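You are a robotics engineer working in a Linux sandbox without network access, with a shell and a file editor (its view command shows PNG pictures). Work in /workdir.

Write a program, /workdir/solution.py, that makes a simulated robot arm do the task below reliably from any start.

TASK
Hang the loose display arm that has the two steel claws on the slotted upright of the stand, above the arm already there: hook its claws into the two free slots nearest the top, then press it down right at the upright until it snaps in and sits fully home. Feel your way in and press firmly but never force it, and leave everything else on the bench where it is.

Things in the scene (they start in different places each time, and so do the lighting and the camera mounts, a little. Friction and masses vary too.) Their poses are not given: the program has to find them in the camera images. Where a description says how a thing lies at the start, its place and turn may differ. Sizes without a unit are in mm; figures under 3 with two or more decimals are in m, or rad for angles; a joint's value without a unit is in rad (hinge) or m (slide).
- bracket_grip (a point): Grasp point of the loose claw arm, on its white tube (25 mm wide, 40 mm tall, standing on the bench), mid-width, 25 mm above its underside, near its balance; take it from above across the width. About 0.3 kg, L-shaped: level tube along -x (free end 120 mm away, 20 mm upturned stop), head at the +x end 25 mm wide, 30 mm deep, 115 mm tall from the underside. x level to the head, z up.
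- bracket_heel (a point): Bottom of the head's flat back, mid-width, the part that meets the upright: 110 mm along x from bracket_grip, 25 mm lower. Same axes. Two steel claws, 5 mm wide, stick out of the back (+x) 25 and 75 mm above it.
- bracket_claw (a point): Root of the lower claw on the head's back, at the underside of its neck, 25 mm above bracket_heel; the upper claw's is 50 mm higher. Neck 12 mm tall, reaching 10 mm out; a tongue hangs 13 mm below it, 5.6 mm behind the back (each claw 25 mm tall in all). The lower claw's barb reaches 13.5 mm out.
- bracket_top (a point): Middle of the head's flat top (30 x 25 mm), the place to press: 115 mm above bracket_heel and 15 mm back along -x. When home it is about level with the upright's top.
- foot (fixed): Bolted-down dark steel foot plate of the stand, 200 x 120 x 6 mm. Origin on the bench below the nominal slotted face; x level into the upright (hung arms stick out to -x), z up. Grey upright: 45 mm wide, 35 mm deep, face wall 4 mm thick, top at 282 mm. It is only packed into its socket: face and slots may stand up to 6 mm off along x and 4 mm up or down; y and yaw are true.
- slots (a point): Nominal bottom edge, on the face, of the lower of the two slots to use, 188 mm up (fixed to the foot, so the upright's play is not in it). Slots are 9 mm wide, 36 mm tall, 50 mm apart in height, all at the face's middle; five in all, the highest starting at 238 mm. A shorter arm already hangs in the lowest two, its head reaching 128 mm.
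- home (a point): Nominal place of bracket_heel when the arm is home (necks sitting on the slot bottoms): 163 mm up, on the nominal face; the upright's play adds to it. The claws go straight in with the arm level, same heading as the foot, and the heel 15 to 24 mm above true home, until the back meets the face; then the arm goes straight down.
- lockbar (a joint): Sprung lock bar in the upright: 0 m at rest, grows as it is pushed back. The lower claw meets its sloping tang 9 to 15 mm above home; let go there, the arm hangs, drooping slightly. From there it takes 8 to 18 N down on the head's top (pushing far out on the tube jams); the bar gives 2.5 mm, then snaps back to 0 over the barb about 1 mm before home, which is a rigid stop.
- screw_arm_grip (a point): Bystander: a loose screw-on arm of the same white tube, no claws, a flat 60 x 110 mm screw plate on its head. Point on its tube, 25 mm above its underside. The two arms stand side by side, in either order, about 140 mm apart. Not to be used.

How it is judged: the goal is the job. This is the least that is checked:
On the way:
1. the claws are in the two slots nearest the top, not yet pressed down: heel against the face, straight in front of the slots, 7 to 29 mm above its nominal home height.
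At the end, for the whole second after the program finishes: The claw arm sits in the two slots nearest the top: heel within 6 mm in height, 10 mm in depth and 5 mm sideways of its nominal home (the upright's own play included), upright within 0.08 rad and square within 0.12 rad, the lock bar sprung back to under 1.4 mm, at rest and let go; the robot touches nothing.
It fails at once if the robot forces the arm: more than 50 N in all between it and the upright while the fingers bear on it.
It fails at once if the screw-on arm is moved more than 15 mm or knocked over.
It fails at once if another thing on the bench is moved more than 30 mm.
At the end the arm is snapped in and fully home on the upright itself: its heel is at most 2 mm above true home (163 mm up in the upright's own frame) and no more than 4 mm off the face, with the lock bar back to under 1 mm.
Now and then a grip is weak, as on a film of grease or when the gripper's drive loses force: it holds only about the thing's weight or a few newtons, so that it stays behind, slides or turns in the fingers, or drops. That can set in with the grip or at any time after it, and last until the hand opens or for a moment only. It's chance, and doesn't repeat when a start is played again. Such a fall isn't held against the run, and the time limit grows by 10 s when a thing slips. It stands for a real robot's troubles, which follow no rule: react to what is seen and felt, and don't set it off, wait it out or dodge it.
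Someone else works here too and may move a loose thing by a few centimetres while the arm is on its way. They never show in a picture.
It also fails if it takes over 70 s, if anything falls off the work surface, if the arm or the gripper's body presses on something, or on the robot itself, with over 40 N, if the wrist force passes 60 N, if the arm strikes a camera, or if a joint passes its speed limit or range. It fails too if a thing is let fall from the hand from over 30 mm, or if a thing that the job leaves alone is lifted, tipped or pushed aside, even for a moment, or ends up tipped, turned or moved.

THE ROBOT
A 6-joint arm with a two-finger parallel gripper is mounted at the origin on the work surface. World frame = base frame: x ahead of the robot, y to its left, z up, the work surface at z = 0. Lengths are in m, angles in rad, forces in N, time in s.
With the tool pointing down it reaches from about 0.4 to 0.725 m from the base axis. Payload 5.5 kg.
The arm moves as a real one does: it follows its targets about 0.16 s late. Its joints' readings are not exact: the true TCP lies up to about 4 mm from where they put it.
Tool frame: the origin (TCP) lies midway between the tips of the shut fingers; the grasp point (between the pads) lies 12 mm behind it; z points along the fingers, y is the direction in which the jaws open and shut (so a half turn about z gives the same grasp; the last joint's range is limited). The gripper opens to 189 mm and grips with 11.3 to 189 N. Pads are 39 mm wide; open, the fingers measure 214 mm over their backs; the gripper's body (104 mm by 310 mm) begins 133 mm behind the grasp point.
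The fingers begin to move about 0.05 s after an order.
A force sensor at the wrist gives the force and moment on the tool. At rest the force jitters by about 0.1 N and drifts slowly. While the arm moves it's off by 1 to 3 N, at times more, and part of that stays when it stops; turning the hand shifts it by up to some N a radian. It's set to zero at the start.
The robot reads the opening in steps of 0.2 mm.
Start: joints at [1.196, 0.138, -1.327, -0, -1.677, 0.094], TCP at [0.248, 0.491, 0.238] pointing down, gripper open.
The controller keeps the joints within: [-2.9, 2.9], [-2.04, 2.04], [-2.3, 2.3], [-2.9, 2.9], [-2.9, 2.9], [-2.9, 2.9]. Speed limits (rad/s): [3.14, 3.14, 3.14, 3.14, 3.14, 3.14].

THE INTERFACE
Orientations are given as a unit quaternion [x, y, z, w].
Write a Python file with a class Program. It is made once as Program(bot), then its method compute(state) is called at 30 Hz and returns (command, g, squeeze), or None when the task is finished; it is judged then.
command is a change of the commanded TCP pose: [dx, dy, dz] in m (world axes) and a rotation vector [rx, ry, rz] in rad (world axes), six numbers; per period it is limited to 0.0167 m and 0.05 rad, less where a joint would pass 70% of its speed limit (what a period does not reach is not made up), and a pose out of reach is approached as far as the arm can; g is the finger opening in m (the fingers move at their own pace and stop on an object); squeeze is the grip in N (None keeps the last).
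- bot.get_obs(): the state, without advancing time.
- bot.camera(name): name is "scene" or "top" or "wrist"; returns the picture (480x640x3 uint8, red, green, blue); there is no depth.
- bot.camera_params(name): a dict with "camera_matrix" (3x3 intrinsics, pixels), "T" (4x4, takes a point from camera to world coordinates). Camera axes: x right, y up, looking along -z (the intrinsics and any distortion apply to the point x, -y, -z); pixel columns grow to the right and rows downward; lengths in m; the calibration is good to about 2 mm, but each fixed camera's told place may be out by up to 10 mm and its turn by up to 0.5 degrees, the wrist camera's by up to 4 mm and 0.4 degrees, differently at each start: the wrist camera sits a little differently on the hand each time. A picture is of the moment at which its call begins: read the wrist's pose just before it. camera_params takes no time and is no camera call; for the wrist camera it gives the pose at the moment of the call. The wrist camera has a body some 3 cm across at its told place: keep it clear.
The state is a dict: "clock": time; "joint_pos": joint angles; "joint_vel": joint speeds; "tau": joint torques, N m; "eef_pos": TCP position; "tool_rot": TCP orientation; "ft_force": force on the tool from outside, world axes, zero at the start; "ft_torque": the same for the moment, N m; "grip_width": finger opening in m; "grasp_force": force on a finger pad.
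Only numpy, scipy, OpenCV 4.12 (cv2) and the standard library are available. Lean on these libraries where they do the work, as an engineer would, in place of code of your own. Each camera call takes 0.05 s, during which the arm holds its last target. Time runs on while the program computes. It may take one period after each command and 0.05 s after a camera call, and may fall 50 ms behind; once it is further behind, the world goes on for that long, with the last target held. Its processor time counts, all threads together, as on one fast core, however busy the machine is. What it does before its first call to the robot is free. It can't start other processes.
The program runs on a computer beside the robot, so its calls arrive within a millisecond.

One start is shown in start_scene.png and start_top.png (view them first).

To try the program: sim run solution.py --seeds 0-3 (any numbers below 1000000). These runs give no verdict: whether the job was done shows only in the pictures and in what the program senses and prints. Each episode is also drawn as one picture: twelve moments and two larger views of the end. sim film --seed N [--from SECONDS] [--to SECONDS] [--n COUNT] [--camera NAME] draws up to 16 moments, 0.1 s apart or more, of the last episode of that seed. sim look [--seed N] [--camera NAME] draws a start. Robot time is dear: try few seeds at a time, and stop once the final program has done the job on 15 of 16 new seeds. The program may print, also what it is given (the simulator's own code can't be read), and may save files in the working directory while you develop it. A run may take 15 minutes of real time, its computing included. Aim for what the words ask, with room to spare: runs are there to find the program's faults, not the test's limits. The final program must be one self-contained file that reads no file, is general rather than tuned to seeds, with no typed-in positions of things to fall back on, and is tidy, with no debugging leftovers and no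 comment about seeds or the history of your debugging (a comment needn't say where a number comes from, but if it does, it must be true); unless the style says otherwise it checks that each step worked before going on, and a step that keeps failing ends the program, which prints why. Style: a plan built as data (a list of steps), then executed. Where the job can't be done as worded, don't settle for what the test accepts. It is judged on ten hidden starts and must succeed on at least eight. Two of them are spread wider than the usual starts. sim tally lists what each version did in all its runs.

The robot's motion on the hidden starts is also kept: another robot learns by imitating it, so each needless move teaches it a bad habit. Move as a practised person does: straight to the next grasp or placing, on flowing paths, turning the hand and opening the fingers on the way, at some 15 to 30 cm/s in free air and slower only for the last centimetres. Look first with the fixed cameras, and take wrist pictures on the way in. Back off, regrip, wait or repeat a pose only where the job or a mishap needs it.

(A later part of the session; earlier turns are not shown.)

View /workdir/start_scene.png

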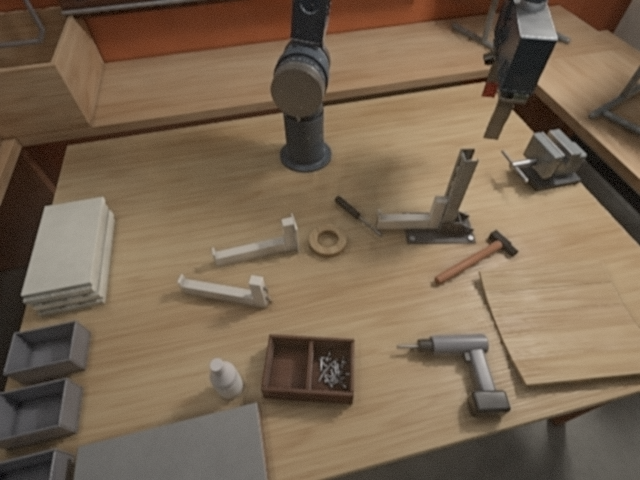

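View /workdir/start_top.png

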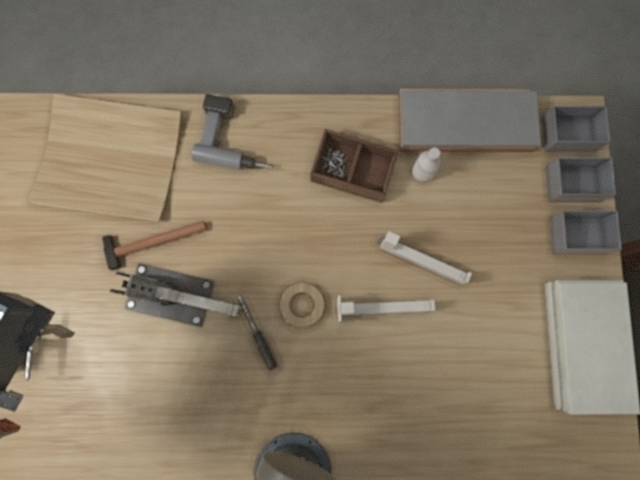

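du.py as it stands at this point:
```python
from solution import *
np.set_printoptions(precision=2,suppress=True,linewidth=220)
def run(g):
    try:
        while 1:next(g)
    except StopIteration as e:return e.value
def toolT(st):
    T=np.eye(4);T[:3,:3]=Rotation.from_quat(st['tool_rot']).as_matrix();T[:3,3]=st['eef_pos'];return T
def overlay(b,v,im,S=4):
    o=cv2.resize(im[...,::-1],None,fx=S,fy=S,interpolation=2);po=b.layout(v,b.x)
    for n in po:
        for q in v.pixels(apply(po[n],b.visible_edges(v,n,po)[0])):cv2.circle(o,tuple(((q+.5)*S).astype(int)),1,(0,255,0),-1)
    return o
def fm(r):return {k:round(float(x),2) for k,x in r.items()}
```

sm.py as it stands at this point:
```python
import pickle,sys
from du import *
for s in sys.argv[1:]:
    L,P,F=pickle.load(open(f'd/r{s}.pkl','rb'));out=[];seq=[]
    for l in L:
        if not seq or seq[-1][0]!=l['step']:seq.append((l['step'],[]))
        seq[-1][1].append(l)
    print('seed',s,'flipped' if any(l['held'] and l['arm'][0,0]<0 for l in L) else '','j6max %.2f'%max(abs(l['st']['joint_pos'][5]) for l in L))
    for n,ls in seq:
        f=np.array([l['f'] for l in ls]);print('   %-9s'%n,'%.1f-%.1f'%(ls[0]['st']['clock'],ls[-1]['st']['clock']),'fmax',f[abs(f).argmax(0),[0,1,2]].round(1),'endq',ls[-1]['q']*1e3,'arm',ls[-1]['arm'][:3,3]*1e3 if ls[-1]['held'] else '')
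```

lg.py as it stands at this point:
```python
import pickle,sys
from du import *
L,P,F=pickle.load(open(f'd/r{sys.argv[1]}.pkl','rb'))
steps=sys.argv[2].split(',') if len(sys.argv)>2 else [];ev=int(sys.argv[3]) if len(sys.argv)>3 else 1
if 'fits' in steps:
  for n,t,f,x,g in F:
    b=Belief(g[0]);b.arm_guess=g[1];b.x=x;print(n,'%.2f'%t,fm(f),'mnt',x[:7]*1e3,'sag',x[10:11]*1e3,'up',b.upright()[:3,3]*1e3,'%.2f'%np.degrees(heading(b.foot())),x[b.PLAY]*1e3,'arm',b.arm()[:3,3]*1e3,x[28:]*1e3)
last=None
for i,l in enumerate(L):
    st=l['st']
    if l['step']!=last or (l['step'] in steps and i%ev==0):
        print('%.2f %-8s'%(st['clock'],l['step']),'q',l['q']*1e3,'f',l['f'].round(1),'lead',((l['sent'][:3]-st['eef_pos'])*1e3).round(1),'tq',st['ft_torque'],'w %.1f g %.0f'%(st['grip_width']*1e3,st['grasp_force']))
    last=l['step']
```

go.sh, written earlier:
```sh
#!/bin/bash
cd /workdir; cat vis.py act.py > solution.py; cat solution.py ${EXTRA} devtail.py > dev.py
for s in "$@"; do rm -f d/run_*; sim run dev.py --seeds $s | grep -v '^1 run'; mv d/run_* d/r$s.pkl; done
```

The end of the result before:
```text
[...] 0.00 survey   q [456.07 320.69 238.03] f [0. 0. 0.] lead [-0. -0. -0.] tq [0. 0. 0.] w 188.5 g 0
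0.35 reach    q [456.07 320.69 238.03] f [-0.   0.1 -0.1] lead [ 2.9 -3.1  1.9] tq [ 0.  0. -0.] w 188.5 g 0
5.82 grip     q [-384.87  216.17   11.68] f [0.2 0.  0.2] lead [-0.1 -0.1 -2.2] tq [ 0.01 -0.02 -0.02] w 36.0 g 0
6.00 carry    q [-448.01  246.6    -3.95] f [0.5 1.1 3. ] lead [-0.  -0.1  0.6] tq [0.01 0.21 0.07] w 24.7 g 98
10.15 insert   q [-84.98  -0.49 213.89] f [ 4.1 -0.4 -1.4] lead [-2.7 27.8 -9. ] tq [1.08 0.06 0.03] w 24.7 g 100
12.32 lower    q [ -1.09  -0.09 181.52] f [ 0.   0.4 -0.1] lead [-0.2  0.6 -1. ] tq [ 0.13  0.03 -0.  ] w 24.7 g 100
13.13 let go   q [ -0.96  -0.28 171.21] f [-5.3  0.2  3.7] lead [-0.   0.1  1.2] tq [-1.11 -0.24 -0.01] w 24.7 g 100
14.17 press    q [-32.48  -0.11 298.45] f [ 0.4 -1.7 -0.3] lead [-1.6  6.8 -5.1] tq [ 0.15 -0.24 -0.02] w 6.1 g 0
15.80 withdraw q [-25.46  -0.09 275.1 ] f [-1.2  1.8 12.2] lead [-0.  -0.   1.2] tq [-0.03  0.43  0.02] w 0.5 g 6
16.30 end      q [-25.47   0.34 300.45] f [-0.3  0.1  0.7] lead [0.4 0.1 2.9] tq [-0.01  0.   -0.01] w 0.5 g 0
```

```bash
cd /workdir && python3 - <<'E'
import pickle
from du import *
for s in [0,1,2,3,4,5,6,7,8,9,10,100,101,209,210,211,301,302]:
    L,P,F=pickle.load(open(f'd/r{s}.pkl','rb'))
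    l=[l for l in L if l['held']][-1];print(s,round(l['arm'][0,0]),end='; ')
E
```

```text
0 -1; 1 1; 2 1; 3 -1; 4 1; 5 1; 6 1; 7 -1; 8 1; 9 1; 10 -1; 100 -1; 101 -1; 209 -1; 210 -1; 211 -1; 301 1; 302 -1;
```

```bash
cd /workdir && echo 'SLIDES=np.array([.05]);NARROW=OPEN=.044' > x_a.py && echo 'SLIDES=np.array([-.02]);NARROW=OPEN=.044' > x_b.py && EXTRA=x_a.py ./go.sh 3 && EXTRA=x_b.py ./go.sh 9; python3 sm.py 3 9; sim tally dev.py | tail -2; python3 lg.py 3 fits | grep "{" | cut -c1-70 | tail -24;  python3 lg.py 9 fits | grep "{" | cut -c1-70 | tail -24
```

```text
seed 3: ran (16.17 s, 0.19 s of it while the program computed)
  peaks (forces smoothed over 0.04 s; joint_speed as a share of its limit): {'wrist_N': 14.52, 'joint_speed': 0.53}; upsets: ['bracket was moved 25 mm at 3.7 s']
  printed:
    The claw arm is snapped in and home.
seed 3 drawn, picture: /workdir/pics/film_91_3.png
seed 9: ran (15.81 s, 0.24 s of it while the program computed)
  peaks (forces smoothed over 0.04 s; joint_speed as a share of its limit): {'wrist_N': 17.32, 'joint_speed': 0.26}; upsets: ['bracket was moved 22 mm at 4.1 s']
  printed:
    The claw arm is snapped in and home.
seed 9 drawn, picture: /workdir/pics/film_92_9.png
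seed 3 flipped j6max 1.75
   survey    0.0-0.0 fmax [0. 0. 0.] endq [406.91 297.68 238.03] arm 
   reach     0.4-5.9 fmax [-5.4 -3.   8.1] endq [-447.1  -74.2   14.9] arm 
   grip      6.0-6.1 fmax [0.4 0.6 1.1] endq [-447.03  -74.11   12.35] arm 
   carry     6.1-8.5 fmax [  3.6  -4.9 -10.1] endq [-78.98   2.42 211.18] arm [-50.51   0.01  13.75]
   insert    8.5-10.7 fmax [-2.7  0.8  1.6] endq [ -1.13  -0.06 181.34] arm [-50.55   0.01  13.71]
   lower     10.7-11.4 fmax [-5.  -0.4  4.3] endq [ -0.58  -0.27 172.14] arm [-50.55   0.01  13.71]
   let go    11.5-12.7 fmax [-5.2  1.8  7. ] endq [-41.3   -1.04 304.84] arm 
   press     12.7-14.3 fmax [-2.   1.7 11.1] endq [-25.38  -0.04 275.57] arm 
   withdraw  14.3-14.7 fmax [-2.2  2.6 16.3] endq [-25.44   0.38 298.33] arm 
   end       14.8-14.8 fmax [-1.1  0.1  0.9] endq [-25.42   0.24 299.91] arm 
seed 9  j6max 1.76
   survey    0.0-0.0 fmax [0. 0. 0.] endq [441.23 366.13 238.04] arm 
   reach     0.4-5.7 fmax [-5.  -2.5  5.7] endq [-370.34  206.13   12.48] arm 
   grip      5.8-5.9 fmax [ 0.2 -0.4  0.3] endq [-370.3   206.27    9.17] arm 
   carry     6.0-8.0 fmax [  5.4  -4.9 -10.4] endq [-85.51   4.64 214.61] arm [19.86 -0.02 13.03]
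   insert    8.1-10.2 fmax [-2.6  0.9  1.8] endq [ -1.3   -0.09 181.64] arm [19.82 -0.02 12.95]
   lower     10.2-11.0 fmax [-7.7  0.6  7. ] endq [ -0.52  -0.47 172.25] arm [19.82 -0.02 12.95]
   let go    11.0-12.1 fmax [-8.2  2.1  7.4] endq [-41.61  -0.37 301.71] arm 
   press     12.2-13.9 fmax [ 2.1  2.1 14.9] endq [-25.37  -0.11 275.56] arm 
   withdraw  13.9-14.4 fmax [-1.9  2.7 18.5] endq [-25.37   0.42 299.58] arm 
   end       14.4-14.4 fmax [-1.3 -0.2  0.8] endq [-25.38   0.35 300.88] arm 
version 29, dev.py: 1 runs, on seeds 3; peak wrist force 14 N, highest fall 1 mm, largest shift of a thing to be left alone 0 mm
version 30, dev.py as it stands: 1 runs, on seeds 9; peak wrist force 17 N, highest fall 0 mm, largest shift of a thing to be left alone 0 mm
10 3.51 {'arm': 0.94} mnt [-1.11 -1.89 -1.85  2.79 -3.05  0.61  0.49] 
11 3.76 {'arm': 0.97} mnt [-1.07 -1.91 -1.76  2.86 -2.91  0.64  0.84] 
12 4.01 {'arm': -0.03} mnt [-1.07 -1.91 -1.76  2.86 -2.91  0.64  0.84]
12 4.11 {'arm': 0.94} mnt [-1.05 -1.88 -1.73  2.75 -2.81  0.64  0.97] 
13 4.26 {'arm': 1.0} mnt [-1.02 -1.83 -1.72  2.57 -2.71  0.63  1.02] s
14 4.51 {'arm': 1.0} mnt [-0.98 -1.85 -1.69  2.65 -2.6   0.64  1.15] s
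15 4.76 {'arm': 0.97} mnt [-1.01 -1.92 -1.59  2.91 -2.69  0.66  1.48] 
16 5.01 {'arm': 1.0} mnt [-1.11 -2.02 -1.56  3.29 -3.04  0.66  1.56] s
17 5.26 {'arm': 0.83} mnt [-1.27 -2.04 -1.55  3.4  -3.59  0.66  1.62] 
18 5.51 {'arm': 0.83} mnt [-1.38 -2.03 -1.44  3.35 -3.98  0.65  2.04] 
19 5.76 {'arm': 0.83} mnt [-1.42 -2.06 -1.41  3.46 -4.09  0.64  2.12] 
20 6.01 {'arm': 1.0} mnt [-1.43 -2.11 -1.42  3.66 -4.13  0.64  2.08] s
21 6.26 {'arm': 1.0} mnt [-1.37 -2.19 -1.44  3.97 -3.96  0.6   1.96] s
22 6.58 {'arm': 0.97} mnt [-1.35 -2.22 -1.47  4.09 -3.87  0.57  1.83] 
23 6.89 {'arm': 0.9} mnt [-1.31 -2.23 -1.46  4.13 -3.75  0.54  1.86] s
24 7.21 {'arm': 0.92} mnt [-1.31 -2.25 -1.46  4.21 -3.76  0.55  1.85] 
25 7.53 {'arm': 0.86} mnt [-1.31 -2.26 -1.46  4.25 -3.74  0.53  1.87] 
26 7.84 {'arm': 0.86} mnt [-1.33 -2.27 -1.45  4.28 -3.81  0.54  1.9 ] 
27 8.16 {'arm': 0.86} mnt [-1.34 -2.28 -1.46  4.32 -3.82  0.55  1.86] 
28 8.47 {'arm': 0.83} mnt [-1.34 -2.28 -1.47  4.35 -3.82  0.54  1.82] 
29 8.62 {'arm': 0.86} mnt [-1.35 -2.29 -1.47  4.38 -3.84  0.54  1.83] 
30 8.94 {'arm': 0.86} mnt [-1.35 -2.3  -1.46  4.39 -3.85  0.54  1.86] 
31 9.26 {'arm': 0.86} mnt [-1.35 -2.3  -1.45  4.4  -3.84  0.52  1.87] 
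32 11.51 {'arm': 0.89} mnt [-1.36 -2.3  -1.45  4.41 -3.88  0.54  1.89]
6 2.83 {'foot': 1.0, 'upright': 0.83} mnt [-2.26 -1.38 -1.46 -1.89  0.
7 3.08 {'foot': 0.94, 'upright': 0.76} mnt [-2.34 -1.33 -1.46 -2.07 -0
9 3.61 {'arm': 0.88} mnt [-2.33 -1.34 -1.46 -2.03 -0.05  1.77 -0.29] s
10 3.83 {'arm': 0.75} mnt [-2.25 -1.38 -1.47 -1.88  0.21  1.74 -0.33] 
11 4.08 {'arm': 0.76} mnt [-2.18 -1.45 -1.47 -1.61  0.46  1.7  -0.35] 
12 4.33 {'arm': 0.04} mnt [-2.18 -1.45 -1.47 -1.61  0.46  1.7  -0.35] 
12 4.42 {'arm': 0.87} mnt [-2.17 -1.46 -1.39 -1.58  0.5   1.71 -0.08] 
13 4.58 {'arm': 0.74} mnt [-2.17 -1.48 -1.21 -1.48  0.49  1.71  0.6 ] 
14 4.83 {'arm': 0.68} mnt [-2.2  -1.47 -1.12 -1.52  0.39  1.72  0.98] 
15 5.08 {'arm': 1.0} mnt [-2.23 -1.47 -1.04 -1.55  0.28  1.73  1.26] s
16 5.33 {'arm': 1.0} mnt [-2.26 -1.45 -1.06 -1.61  0.18  1.74  1.2 ] s
17 5.58 {'arm': 1.0} mnt [-2.27 -1.45 -1.07 -1.62  0.14  1.74  1.15] s
18 5.83 {'arm': 1.0} mnt [-2.27 -1.44 -1.12 -1.65  0.14  1.75  0.97] s
19 6.08 {'arm': 1.0} mnt [-2.19 -1.41 -1.19 -1.75  0.4   1.68  0.72] s
20 6.39 {'arm': 1.0} mnt [-2.2  -1.38 -1.25 -1.88  0.35  1.62  0.52] s
21 6.71 {'arm': 1.0} mnt [-2.21 -1.33 -1.28 -2.09  0.33  1.61  0.41] s
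22 7.03 {'arm': 1.0} mnt [-2.23 -1.3  -1.31 -2.19  0.25  1.6   0.28] s
23 7.34 {'arm': 1.0} mnt [-2.24 -1.3  -1.33 -2.19  0.2   1.6   0.23] s
24 7.66 {'arm': 1.0, 'foot': 0.76} mnt [-2.3  -1.33 -1.37 -2.07  0.   
25 7.97 {'arm': 1.0, 'foot': 0.81} mnt [-2.29 -1.34 -1.42 -2.03  0.04 
26 8.19 {'arm': 0.9, 'foot': 0.67} mnt [-2.28 -1.34 -1.45 -2.02  0.06 
27 8.51 {'arm': 1.0, 'foot': 1.0} mnt [-2.29 -1.34 -1.48 -2.03  0.05  
28 8.82 {'arm': 1.0, 'foot': 0.65, 'upright': 0.9} mnt [-2.38 -1.1  -1
29 11.04 {'arm': 1.0, 'foot': 1.0, 'upright': 0.87} mnt [-2.18 -0.98 -
```

```bash
cd /workdir && cat vis.py act.py > solution.py && awk 'length>120' solution.py; diff v27.py solution.py; sim run solution.py --seeds 500-503 | grep -v drawn; sim tally | tail -1
```

```text
76c76
<         convex = ~np.any([self.contains(point + 0.2 * MM * d) for d in (a + b, a - b, b - a)], axis=0)
---
>         convex = np.all([self.distances(point + 0.2 * MM * d) >= 0 for d in (a + b, a - b, b - a)], axis=0)
82,83c82,84
<     def contains(self, points):
<         return ((points[:, None] > self.low) & (points[:, None] < self.high)).all(2).any(1)
---
>     def distances(self, points):
>         """Roughly how far each point is from the shape; negative inside."""
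>         return np.maximum(self.low - points[:, None], points[:, None] - self.high).max(2).min(1)
686c687,689
< OPEN, SNUG = 0.058, 0.036   # openings: on the way, and around the tube
---
> OPEN, NARROW, SNUG = 0.058, 0.044, 0.036    # openings: on the way, the same beside a neighbour, around the tube
> ROOM = 0.018            # wanted between the fingers and the screw-on arm
> SLIDES = np.arange(-20, 51, 5) * MM     # grasps along the tube from which the camera still sees its end
705c708,710
< # Points that stand for the gripper's body and the camera, and for the ground that the arm stands on.
---
> # Points that stand for a finger's back, for the gripper's body and the camera, and for the arm's footing.
> FINGER_BACK = np.array([(x, y, -z) for x in range(-24, 25, 8)
>                         for y, z in ((13, 0), (14, 25), (22, 60), (30, 80), (40, 100))]) * MM
744c749
<         self.belief = self.screw_arm = None
---
>         self.belief = self.screw_arm_from_stand = None
746a752
>         self.gape, self.room = OPEN, np.inf                     # the opening for it, and the room around it
878a885,899
>         self.make_room()
> 
>     def screw_arm(self):
>         """Its pose as the fixed cameras saw it, less the error that they made with the stand."""
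>         return nudge(self.belief.foot()[:3, 3]) @ self.screw_arm_from_stand
> 
>     def make_room(self):
>         """If the screw-on arm stands close, grasp further along the tube and keep the fingers narrower."""
>         arm = np.linalg.solve(self.screw_arm(), self.belief.arm())
>         backs = np.vstack([apply(finger, FINGER_BACK) for finger in finger_frames(np.eye(4), OPEN)])
>         grasps = [nudge((-self.grasp[0, 3], 0, 0)) @ self.grasp @ nudge((slide, 0, 0)) for slide in SLIDES]
>         rooms = [SCREW_ARM.distances(apply(arm @ grasp, backs)).min() for grasp in grasps]
>         best = np.argmax(np.minimum(rooms, ROOM) - 0.05 * abs(SLIDES))
>         self.grasp, self.room = grasps[best], rooms[best]
>         self.gape = np.clip(OPEN + 2 * (self.room - ROOM), NARROW, OPEN)
899c920
<         (score, arm), (_, self.screw_arm) = find_arms(views, stand)
---
>         (score, arm), (_, screw_arm) = find_arms(views, stand)
902c923
<         self.belief = Belief(stand)
---
>         self.belief, self.screw_arm_from_stand = Belief(stand), nudge(-stand[:3, 3]) @ screw_arm
925a947,948
>         else:
>             self.gape, self.room = OPEN + 0.015, np.inf
932c955
<             above = [] if near else [(self.over_grasp(OVER_CLUTTER), 0.06)]
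---
>             above = [] if near else [(self.over_grasp(OVER_CLUTTER), np.clip(2 * self.room, 0.025, 0.06))]
937,938c960
<         hand.opening, self.arm_seen = OPEN if standing else OPEN + 0.015, False
<         self.eye = self.watch(self.look_on_the_way, 0.25)
---
>         self.eye, self.arm_seen = self.watch(self.look_on_the_way, 0.25), False
946a969,971
>             if standing and 0.06 < hand.target[2] < 0.25:
>                 self.make_room()
>             hand.opening = self.gape
1158,1159c1183,1184
<         self.hand.opening = OPEN
<         if not (yield from self.hand.wait(lambda: self.hand.state["grip_width"] > OPEN - 0.008, 1.0)):
---
>         self.hand.opening = self.gape
>         if not (yield from self.hand.wait(lambda: self.hand.state["grip_width"] > self.gape - 0.008, 1.0)):
1165c1190
<         hand.opening, self.arm_seen = max(hand.opening, OPEN), False
---
>         hand.opening, self.arm_seen = self.gape, False
1180c1205
<         score, arm = find_fallen_arm(views, belief.foot(), self.screw_arm)
---
>         score, arm = find_fallen_arm(views, belief.foot(), self.screw_arm())
seed 500: ran (16.93 s, 0.15 s of it while the program computed)
  peaks (forces smoothed over 0.04 s; joint_speed as a share of its limit): {'wrist_N': 14.9, 'joint_speed': 0.51}; upsets: ['bracket was moved 22 mm at 4.5 s']
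  printed:
    The claw arm is snapped in and home.
seed 501: ran (16.34 s, 0.17 s of it while the program computed)
  peaks (forces smoothed over 0.04 s; joint_speed as a share of its limit): {'wrist_N': 15.76, 'joint_speed': 0.33}
  printed:
    The claw arm is snapped in and home.
seed 502: ran (15.58 s, 0.2 s of it while the program computed)
  peaks (forces smoothed over 0.04 s; joint_speed as a share of its limit): {'wrist_N': 15.06, 'joint_speed': 0.56}; upsets: ['bracket was moved 20 mm at 3.5 s']
  printed:
    The claw arm is snapped in and home.
seed 503: ran (15.24 s, 0.17 s of it while the program computed)
  peaks (forces smoothed over 0.04 s; joint_speed as a share of its limit): {'wrist_N': 14.11, 'joint_speed': 0.54}
  printed:
    The claw arm is snapped in and home.
4 run
version 31, solution.py as it stands: 4 runs, on seeds 500-503; peak wrist force 16 N, highest fall 0 mm, largest shift of a thing to be left alone 0 mm
```

```bash
cd /workdir && sim run solution.py --seeds 504-509 | grep -v drawn; sim tally | tail -1
```

```text
seed 504: ran (15.07 s, 0.17 s of it while the program computed)
  peaks (forces smoothed over 0.04 s; joint_speed as a share of its limit): {'wrist_N': 17.41, 'joint_speed': 0.56}
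  printed:
    The claw arm is snapped in and home.
seed 505: ran (16.68 s, 0.2 s of it while the program computed)
  peaks (forces smoothed over 0.04 s; joint_speed as a share of its limit): {'wrist_N': 12.69, 'joint_speed': 0.37}
  printed:
    The claw arm is snapped in and home.
seed 506: ran (18.61 s, 0.19 s of it while the program computed)
  peaks (forces smoothed over 0.04 s; joint_speed as a share of its limit): {'wrist_N': 14.62, 'joint_speed': 0.47}; upsets: ['bracket was moved 34 mm at 3.6 s']
  printed:
    6.1 s, step 'carry': the grip has lost force.
    The claw arm is snapped in and home.
seed 507: ran (16.34 s, 0.17 s of it while the program computed)
  peaks (forces smoothed over 0.04 s; joint_speed as a share of its limit): {'wrist_N': 14.86, 'joint_speed': 0.31}
  printed:
    The claw arm is snapped in and home.
seed 508: ran (15.65 s, 0.17 s of it while the program computed)
  peaks (forces smoothed over 0.04 s; joint_speed as a share of its limit): {'wrist_N': 14.86, 'joint_speed': 0.54}; upsets: ['bracket was moved 34 mm at 4.1 s']
  printed:
    The claw arm is snapped in and home.
seed 509: ran (17.35 s, 0.17 s of it while the program computed)
  peaks (forces smoothed over 0.04 s; joint_speed as a share of its limit): {'wrist_N': 15.04, 'joint_speed': 0.36}
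  printed:
    5.8 s, step 'carry': the grip has lost force.
    The claw arm is snapped in and home.
6 run
version 31, solution.py as it stands: 10 runs, on seeds 500-509; peak wrist force 17 N, highest fall 0 mm, largest shift of a thing to be left alone 0 mm
```

```bash
cd /workdir && python3 - <<'E'
import pickle,glob
for f in sorted(glob.glob('d/r*.pkl')):
    try:L,P,F=pickle.load(open(f,'rb'))
    except Exception:continue
    k=[i for i,l in enumerate(L) if l['step']=='carry']
    if k:print(f,[round(l['st']['grasp_force']) for l in L[k[0]-2:k[0]+12]])
E
sim run solution.py --seeds 510-515 | grep -v drawn; sim tally | tail -1
```

```text
d/r0.pkl [0, 0, 100, 100, 100, 100, 100, 100, 100, 100, 100, 100, 100, 100]
d/r1.pkl [0, 0, 100, 100, 0, 0, 0, 0, 0, 0, 0, 0, 0, 0]
d/r10.pkl [0, 5, 100, 100, 100, 100, 100, 100, 100, 100, 100, 100, 100, 100]
d/r100.pkl [0, 0, 100, 100, 100, 100, 100, 100, 100, 100, 100, 100, 100, 100]
d/r101.pkl [0, 0, 100, 100, 100, 100, 100, 100, 100, 100, 100, 100, 100, 100]
d/r2.pkl [0, 6, 100, 100, 100, 100, 100, 100, 100, 70, 60, 58, 58, 58]
d/r209.pkl [0, 0, 100, 100, 100, 100, 100, 100, 100, 100, 100, 100, 100, 100]
d/r210.pkl [0, 6, 100, 100, 100, 100, 100, 100, 100, 100, 100, 100, 100, 100]
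d/r211.pkl [0, 5, 100, 100, 100, 100, 100, 100, 100, 100, 100, 100, 100, 100]
d/r3.pkl [0, 0, 98, 100, 100, 100, 100, 100, 100, 100, 100, 100, 100, 100]
d/r301.pkl [0, 0, 100, 100, 100, 100, 100, 100, 100, 100, 100, 100, 100, 100]
d/r302.pkl [0, 0, 98, 100, 100, 100, 100, 100, 100, 100, 100, 100, 100, 100]
d/r4.pkl [0, 0, 100, 100, 100, 100, 100, 100, 100, 100, 100, 100, 100, 100]
d/r401.pkl [0, 0, 98, 100, 100, 100, 100, 100, 100, 100, 100, 100, 100, 100]
d/r5.pkl [0, 0, 100, 100, 100, 100, 100, 100, 100, 100, 100, 100, 100, 100]
d/r6.pkl [0, 0, 100, 100, 100, 100, 100, 100, 100, 100, 100, 100, 100, 100]
d/r7.pkl [0, 0, 100, 100, 100, 100, 100, 100, 100, 100, 100, 100, 100, 100]
d/r8.pkl [0, 5, 100, 100, 100, 100, 100, 100, 100, 100, 100, 100, 100, 100]
d/r9.pkl [0, 0, 98, 100, 100, 100, 100, 100, 100, 100, 100, 100, 100, 100]
seed 510: ran (15.15 s, 0.27 s of it while the program computed)
  peaks (forces smoothed over 0.04 s; joint_speed as a share of its limit): {'wrist_N': 12.8, 'joint_speed': 0.5}
  printed:
    The claw arm is snapped in and home.
seed 511: ran (20.89 s, 0.23 s of it while the program computed)
  peaks (forces smoothed over 0.04 s; joint_speed as a share of its limit): {'wrist_N': 19.82, 'joint_speed': 0.42}
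  printed:
    10.5 s, step 'lower': the arm catches on the way down.
    The claw arm is snapped in and home.
seed 512: ran (15.17 s, 0.17 s of it while the program computed)
  peaks (forces smoothed over 0.04 s; joint_speed as a share of its limit): {'wrist_N': 13.98, 'joint_speed': 0.49}
  printed:
    The claw arm is snapped in and home.
seed 513: ran (14.72 s, 0.26 s of it while the program computed)
  peaks (forces smoothed over 0.04 s; joint_speed as a share of its limit): {'wrist_N': 17.77, 'joint_speed': 0.28}; upsets: ['bracket was moved 31 mm at 3.5 s']
  printed:
    The claw arm is snapped in and home.
seed 514: ran (16.45 s, 0.15 s of it while the program computed)
  peaks (forces smoothed over 0.04 s; joint_speed as a share of its limit): {'wrist_N': 14.44, 'joint_speed': 0.27}
  printed:
    The claw arm is snapped in and home.
seed 515: ran (15.92 s, 0.18 s of it while the program computed)
  peaks (forces smoothed over 0.04 s; joint_speed as a share of its limit): {'wrist_N': 12.98, 'joint_speed': 0.27}
  printed:
    The claw arm is snapped in and home.
6 run
version 31, solution.py as it stands: 16 runs, on seeds 500-515; peak wrist force 20 N, highest fall 1 mm, largest shift of a thing to be left alone 0 mm
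```

```bash
cd /workdir && python3 - <<'E'
import cv2,glob,numpy as np,subprocess,re
t=[]
for s in range(500,516):
    o=subprocess.run(f'sim film --seed {s} --n 2 --camera scene',shell=True,capture_output=True,text=True).stdout
    im=cv2.imread(o.split()[-1])[:,600:][130:380,230:520]
    im=cv2.resize(im,None,fx=1.4,fy=1.4,interpolation=cv2.INTER_CUBIC);cv2.putText(im,str(s),(5,340),0,.7,(255,255,255),2);t.append(im)
cv2.imwrite('d/a.png',np.vstack([np.hstack(t[i:i+4]) for i in range(0,16,4)]))
E
ls pics/film_*_511.png; cp pics/film_*_511.png d/b.png; cat vis.py act.py | cmp - solution.py; grep -n -i "seed\|open(\|debug" solution.py
```

View /workdir/d/a.png

View /workdir/d/b.png

```text
pics/film_108_511.png
```

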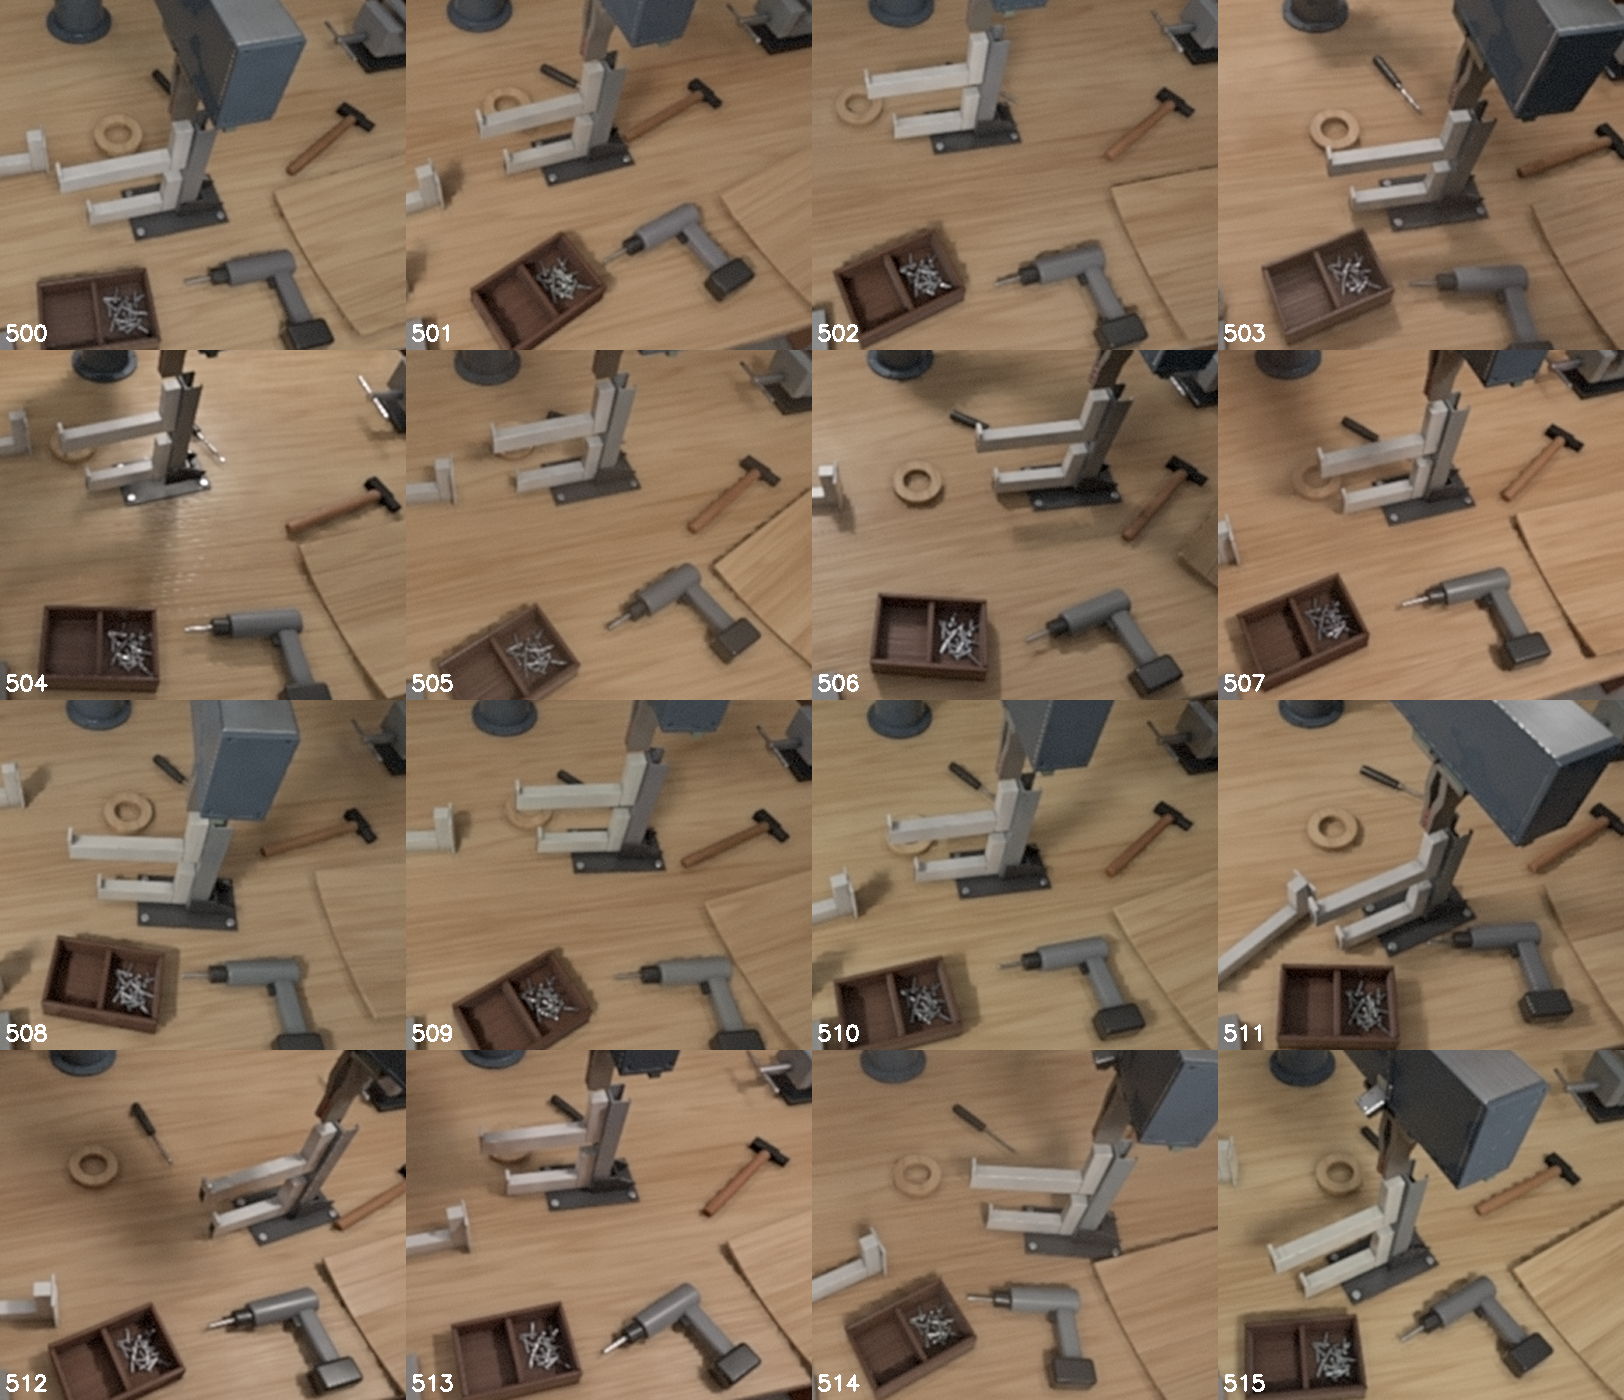

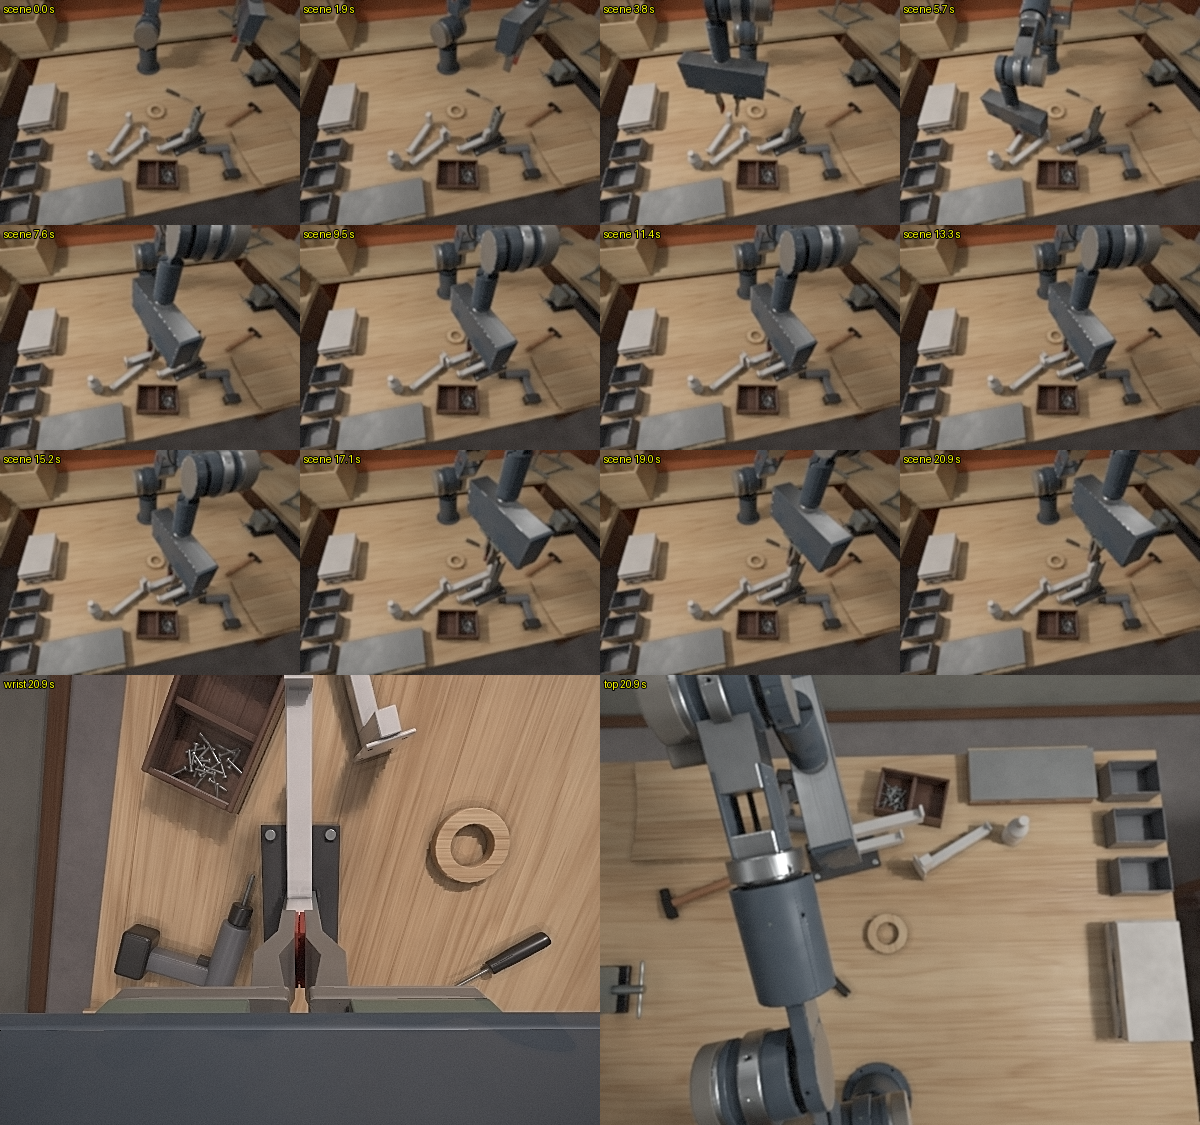

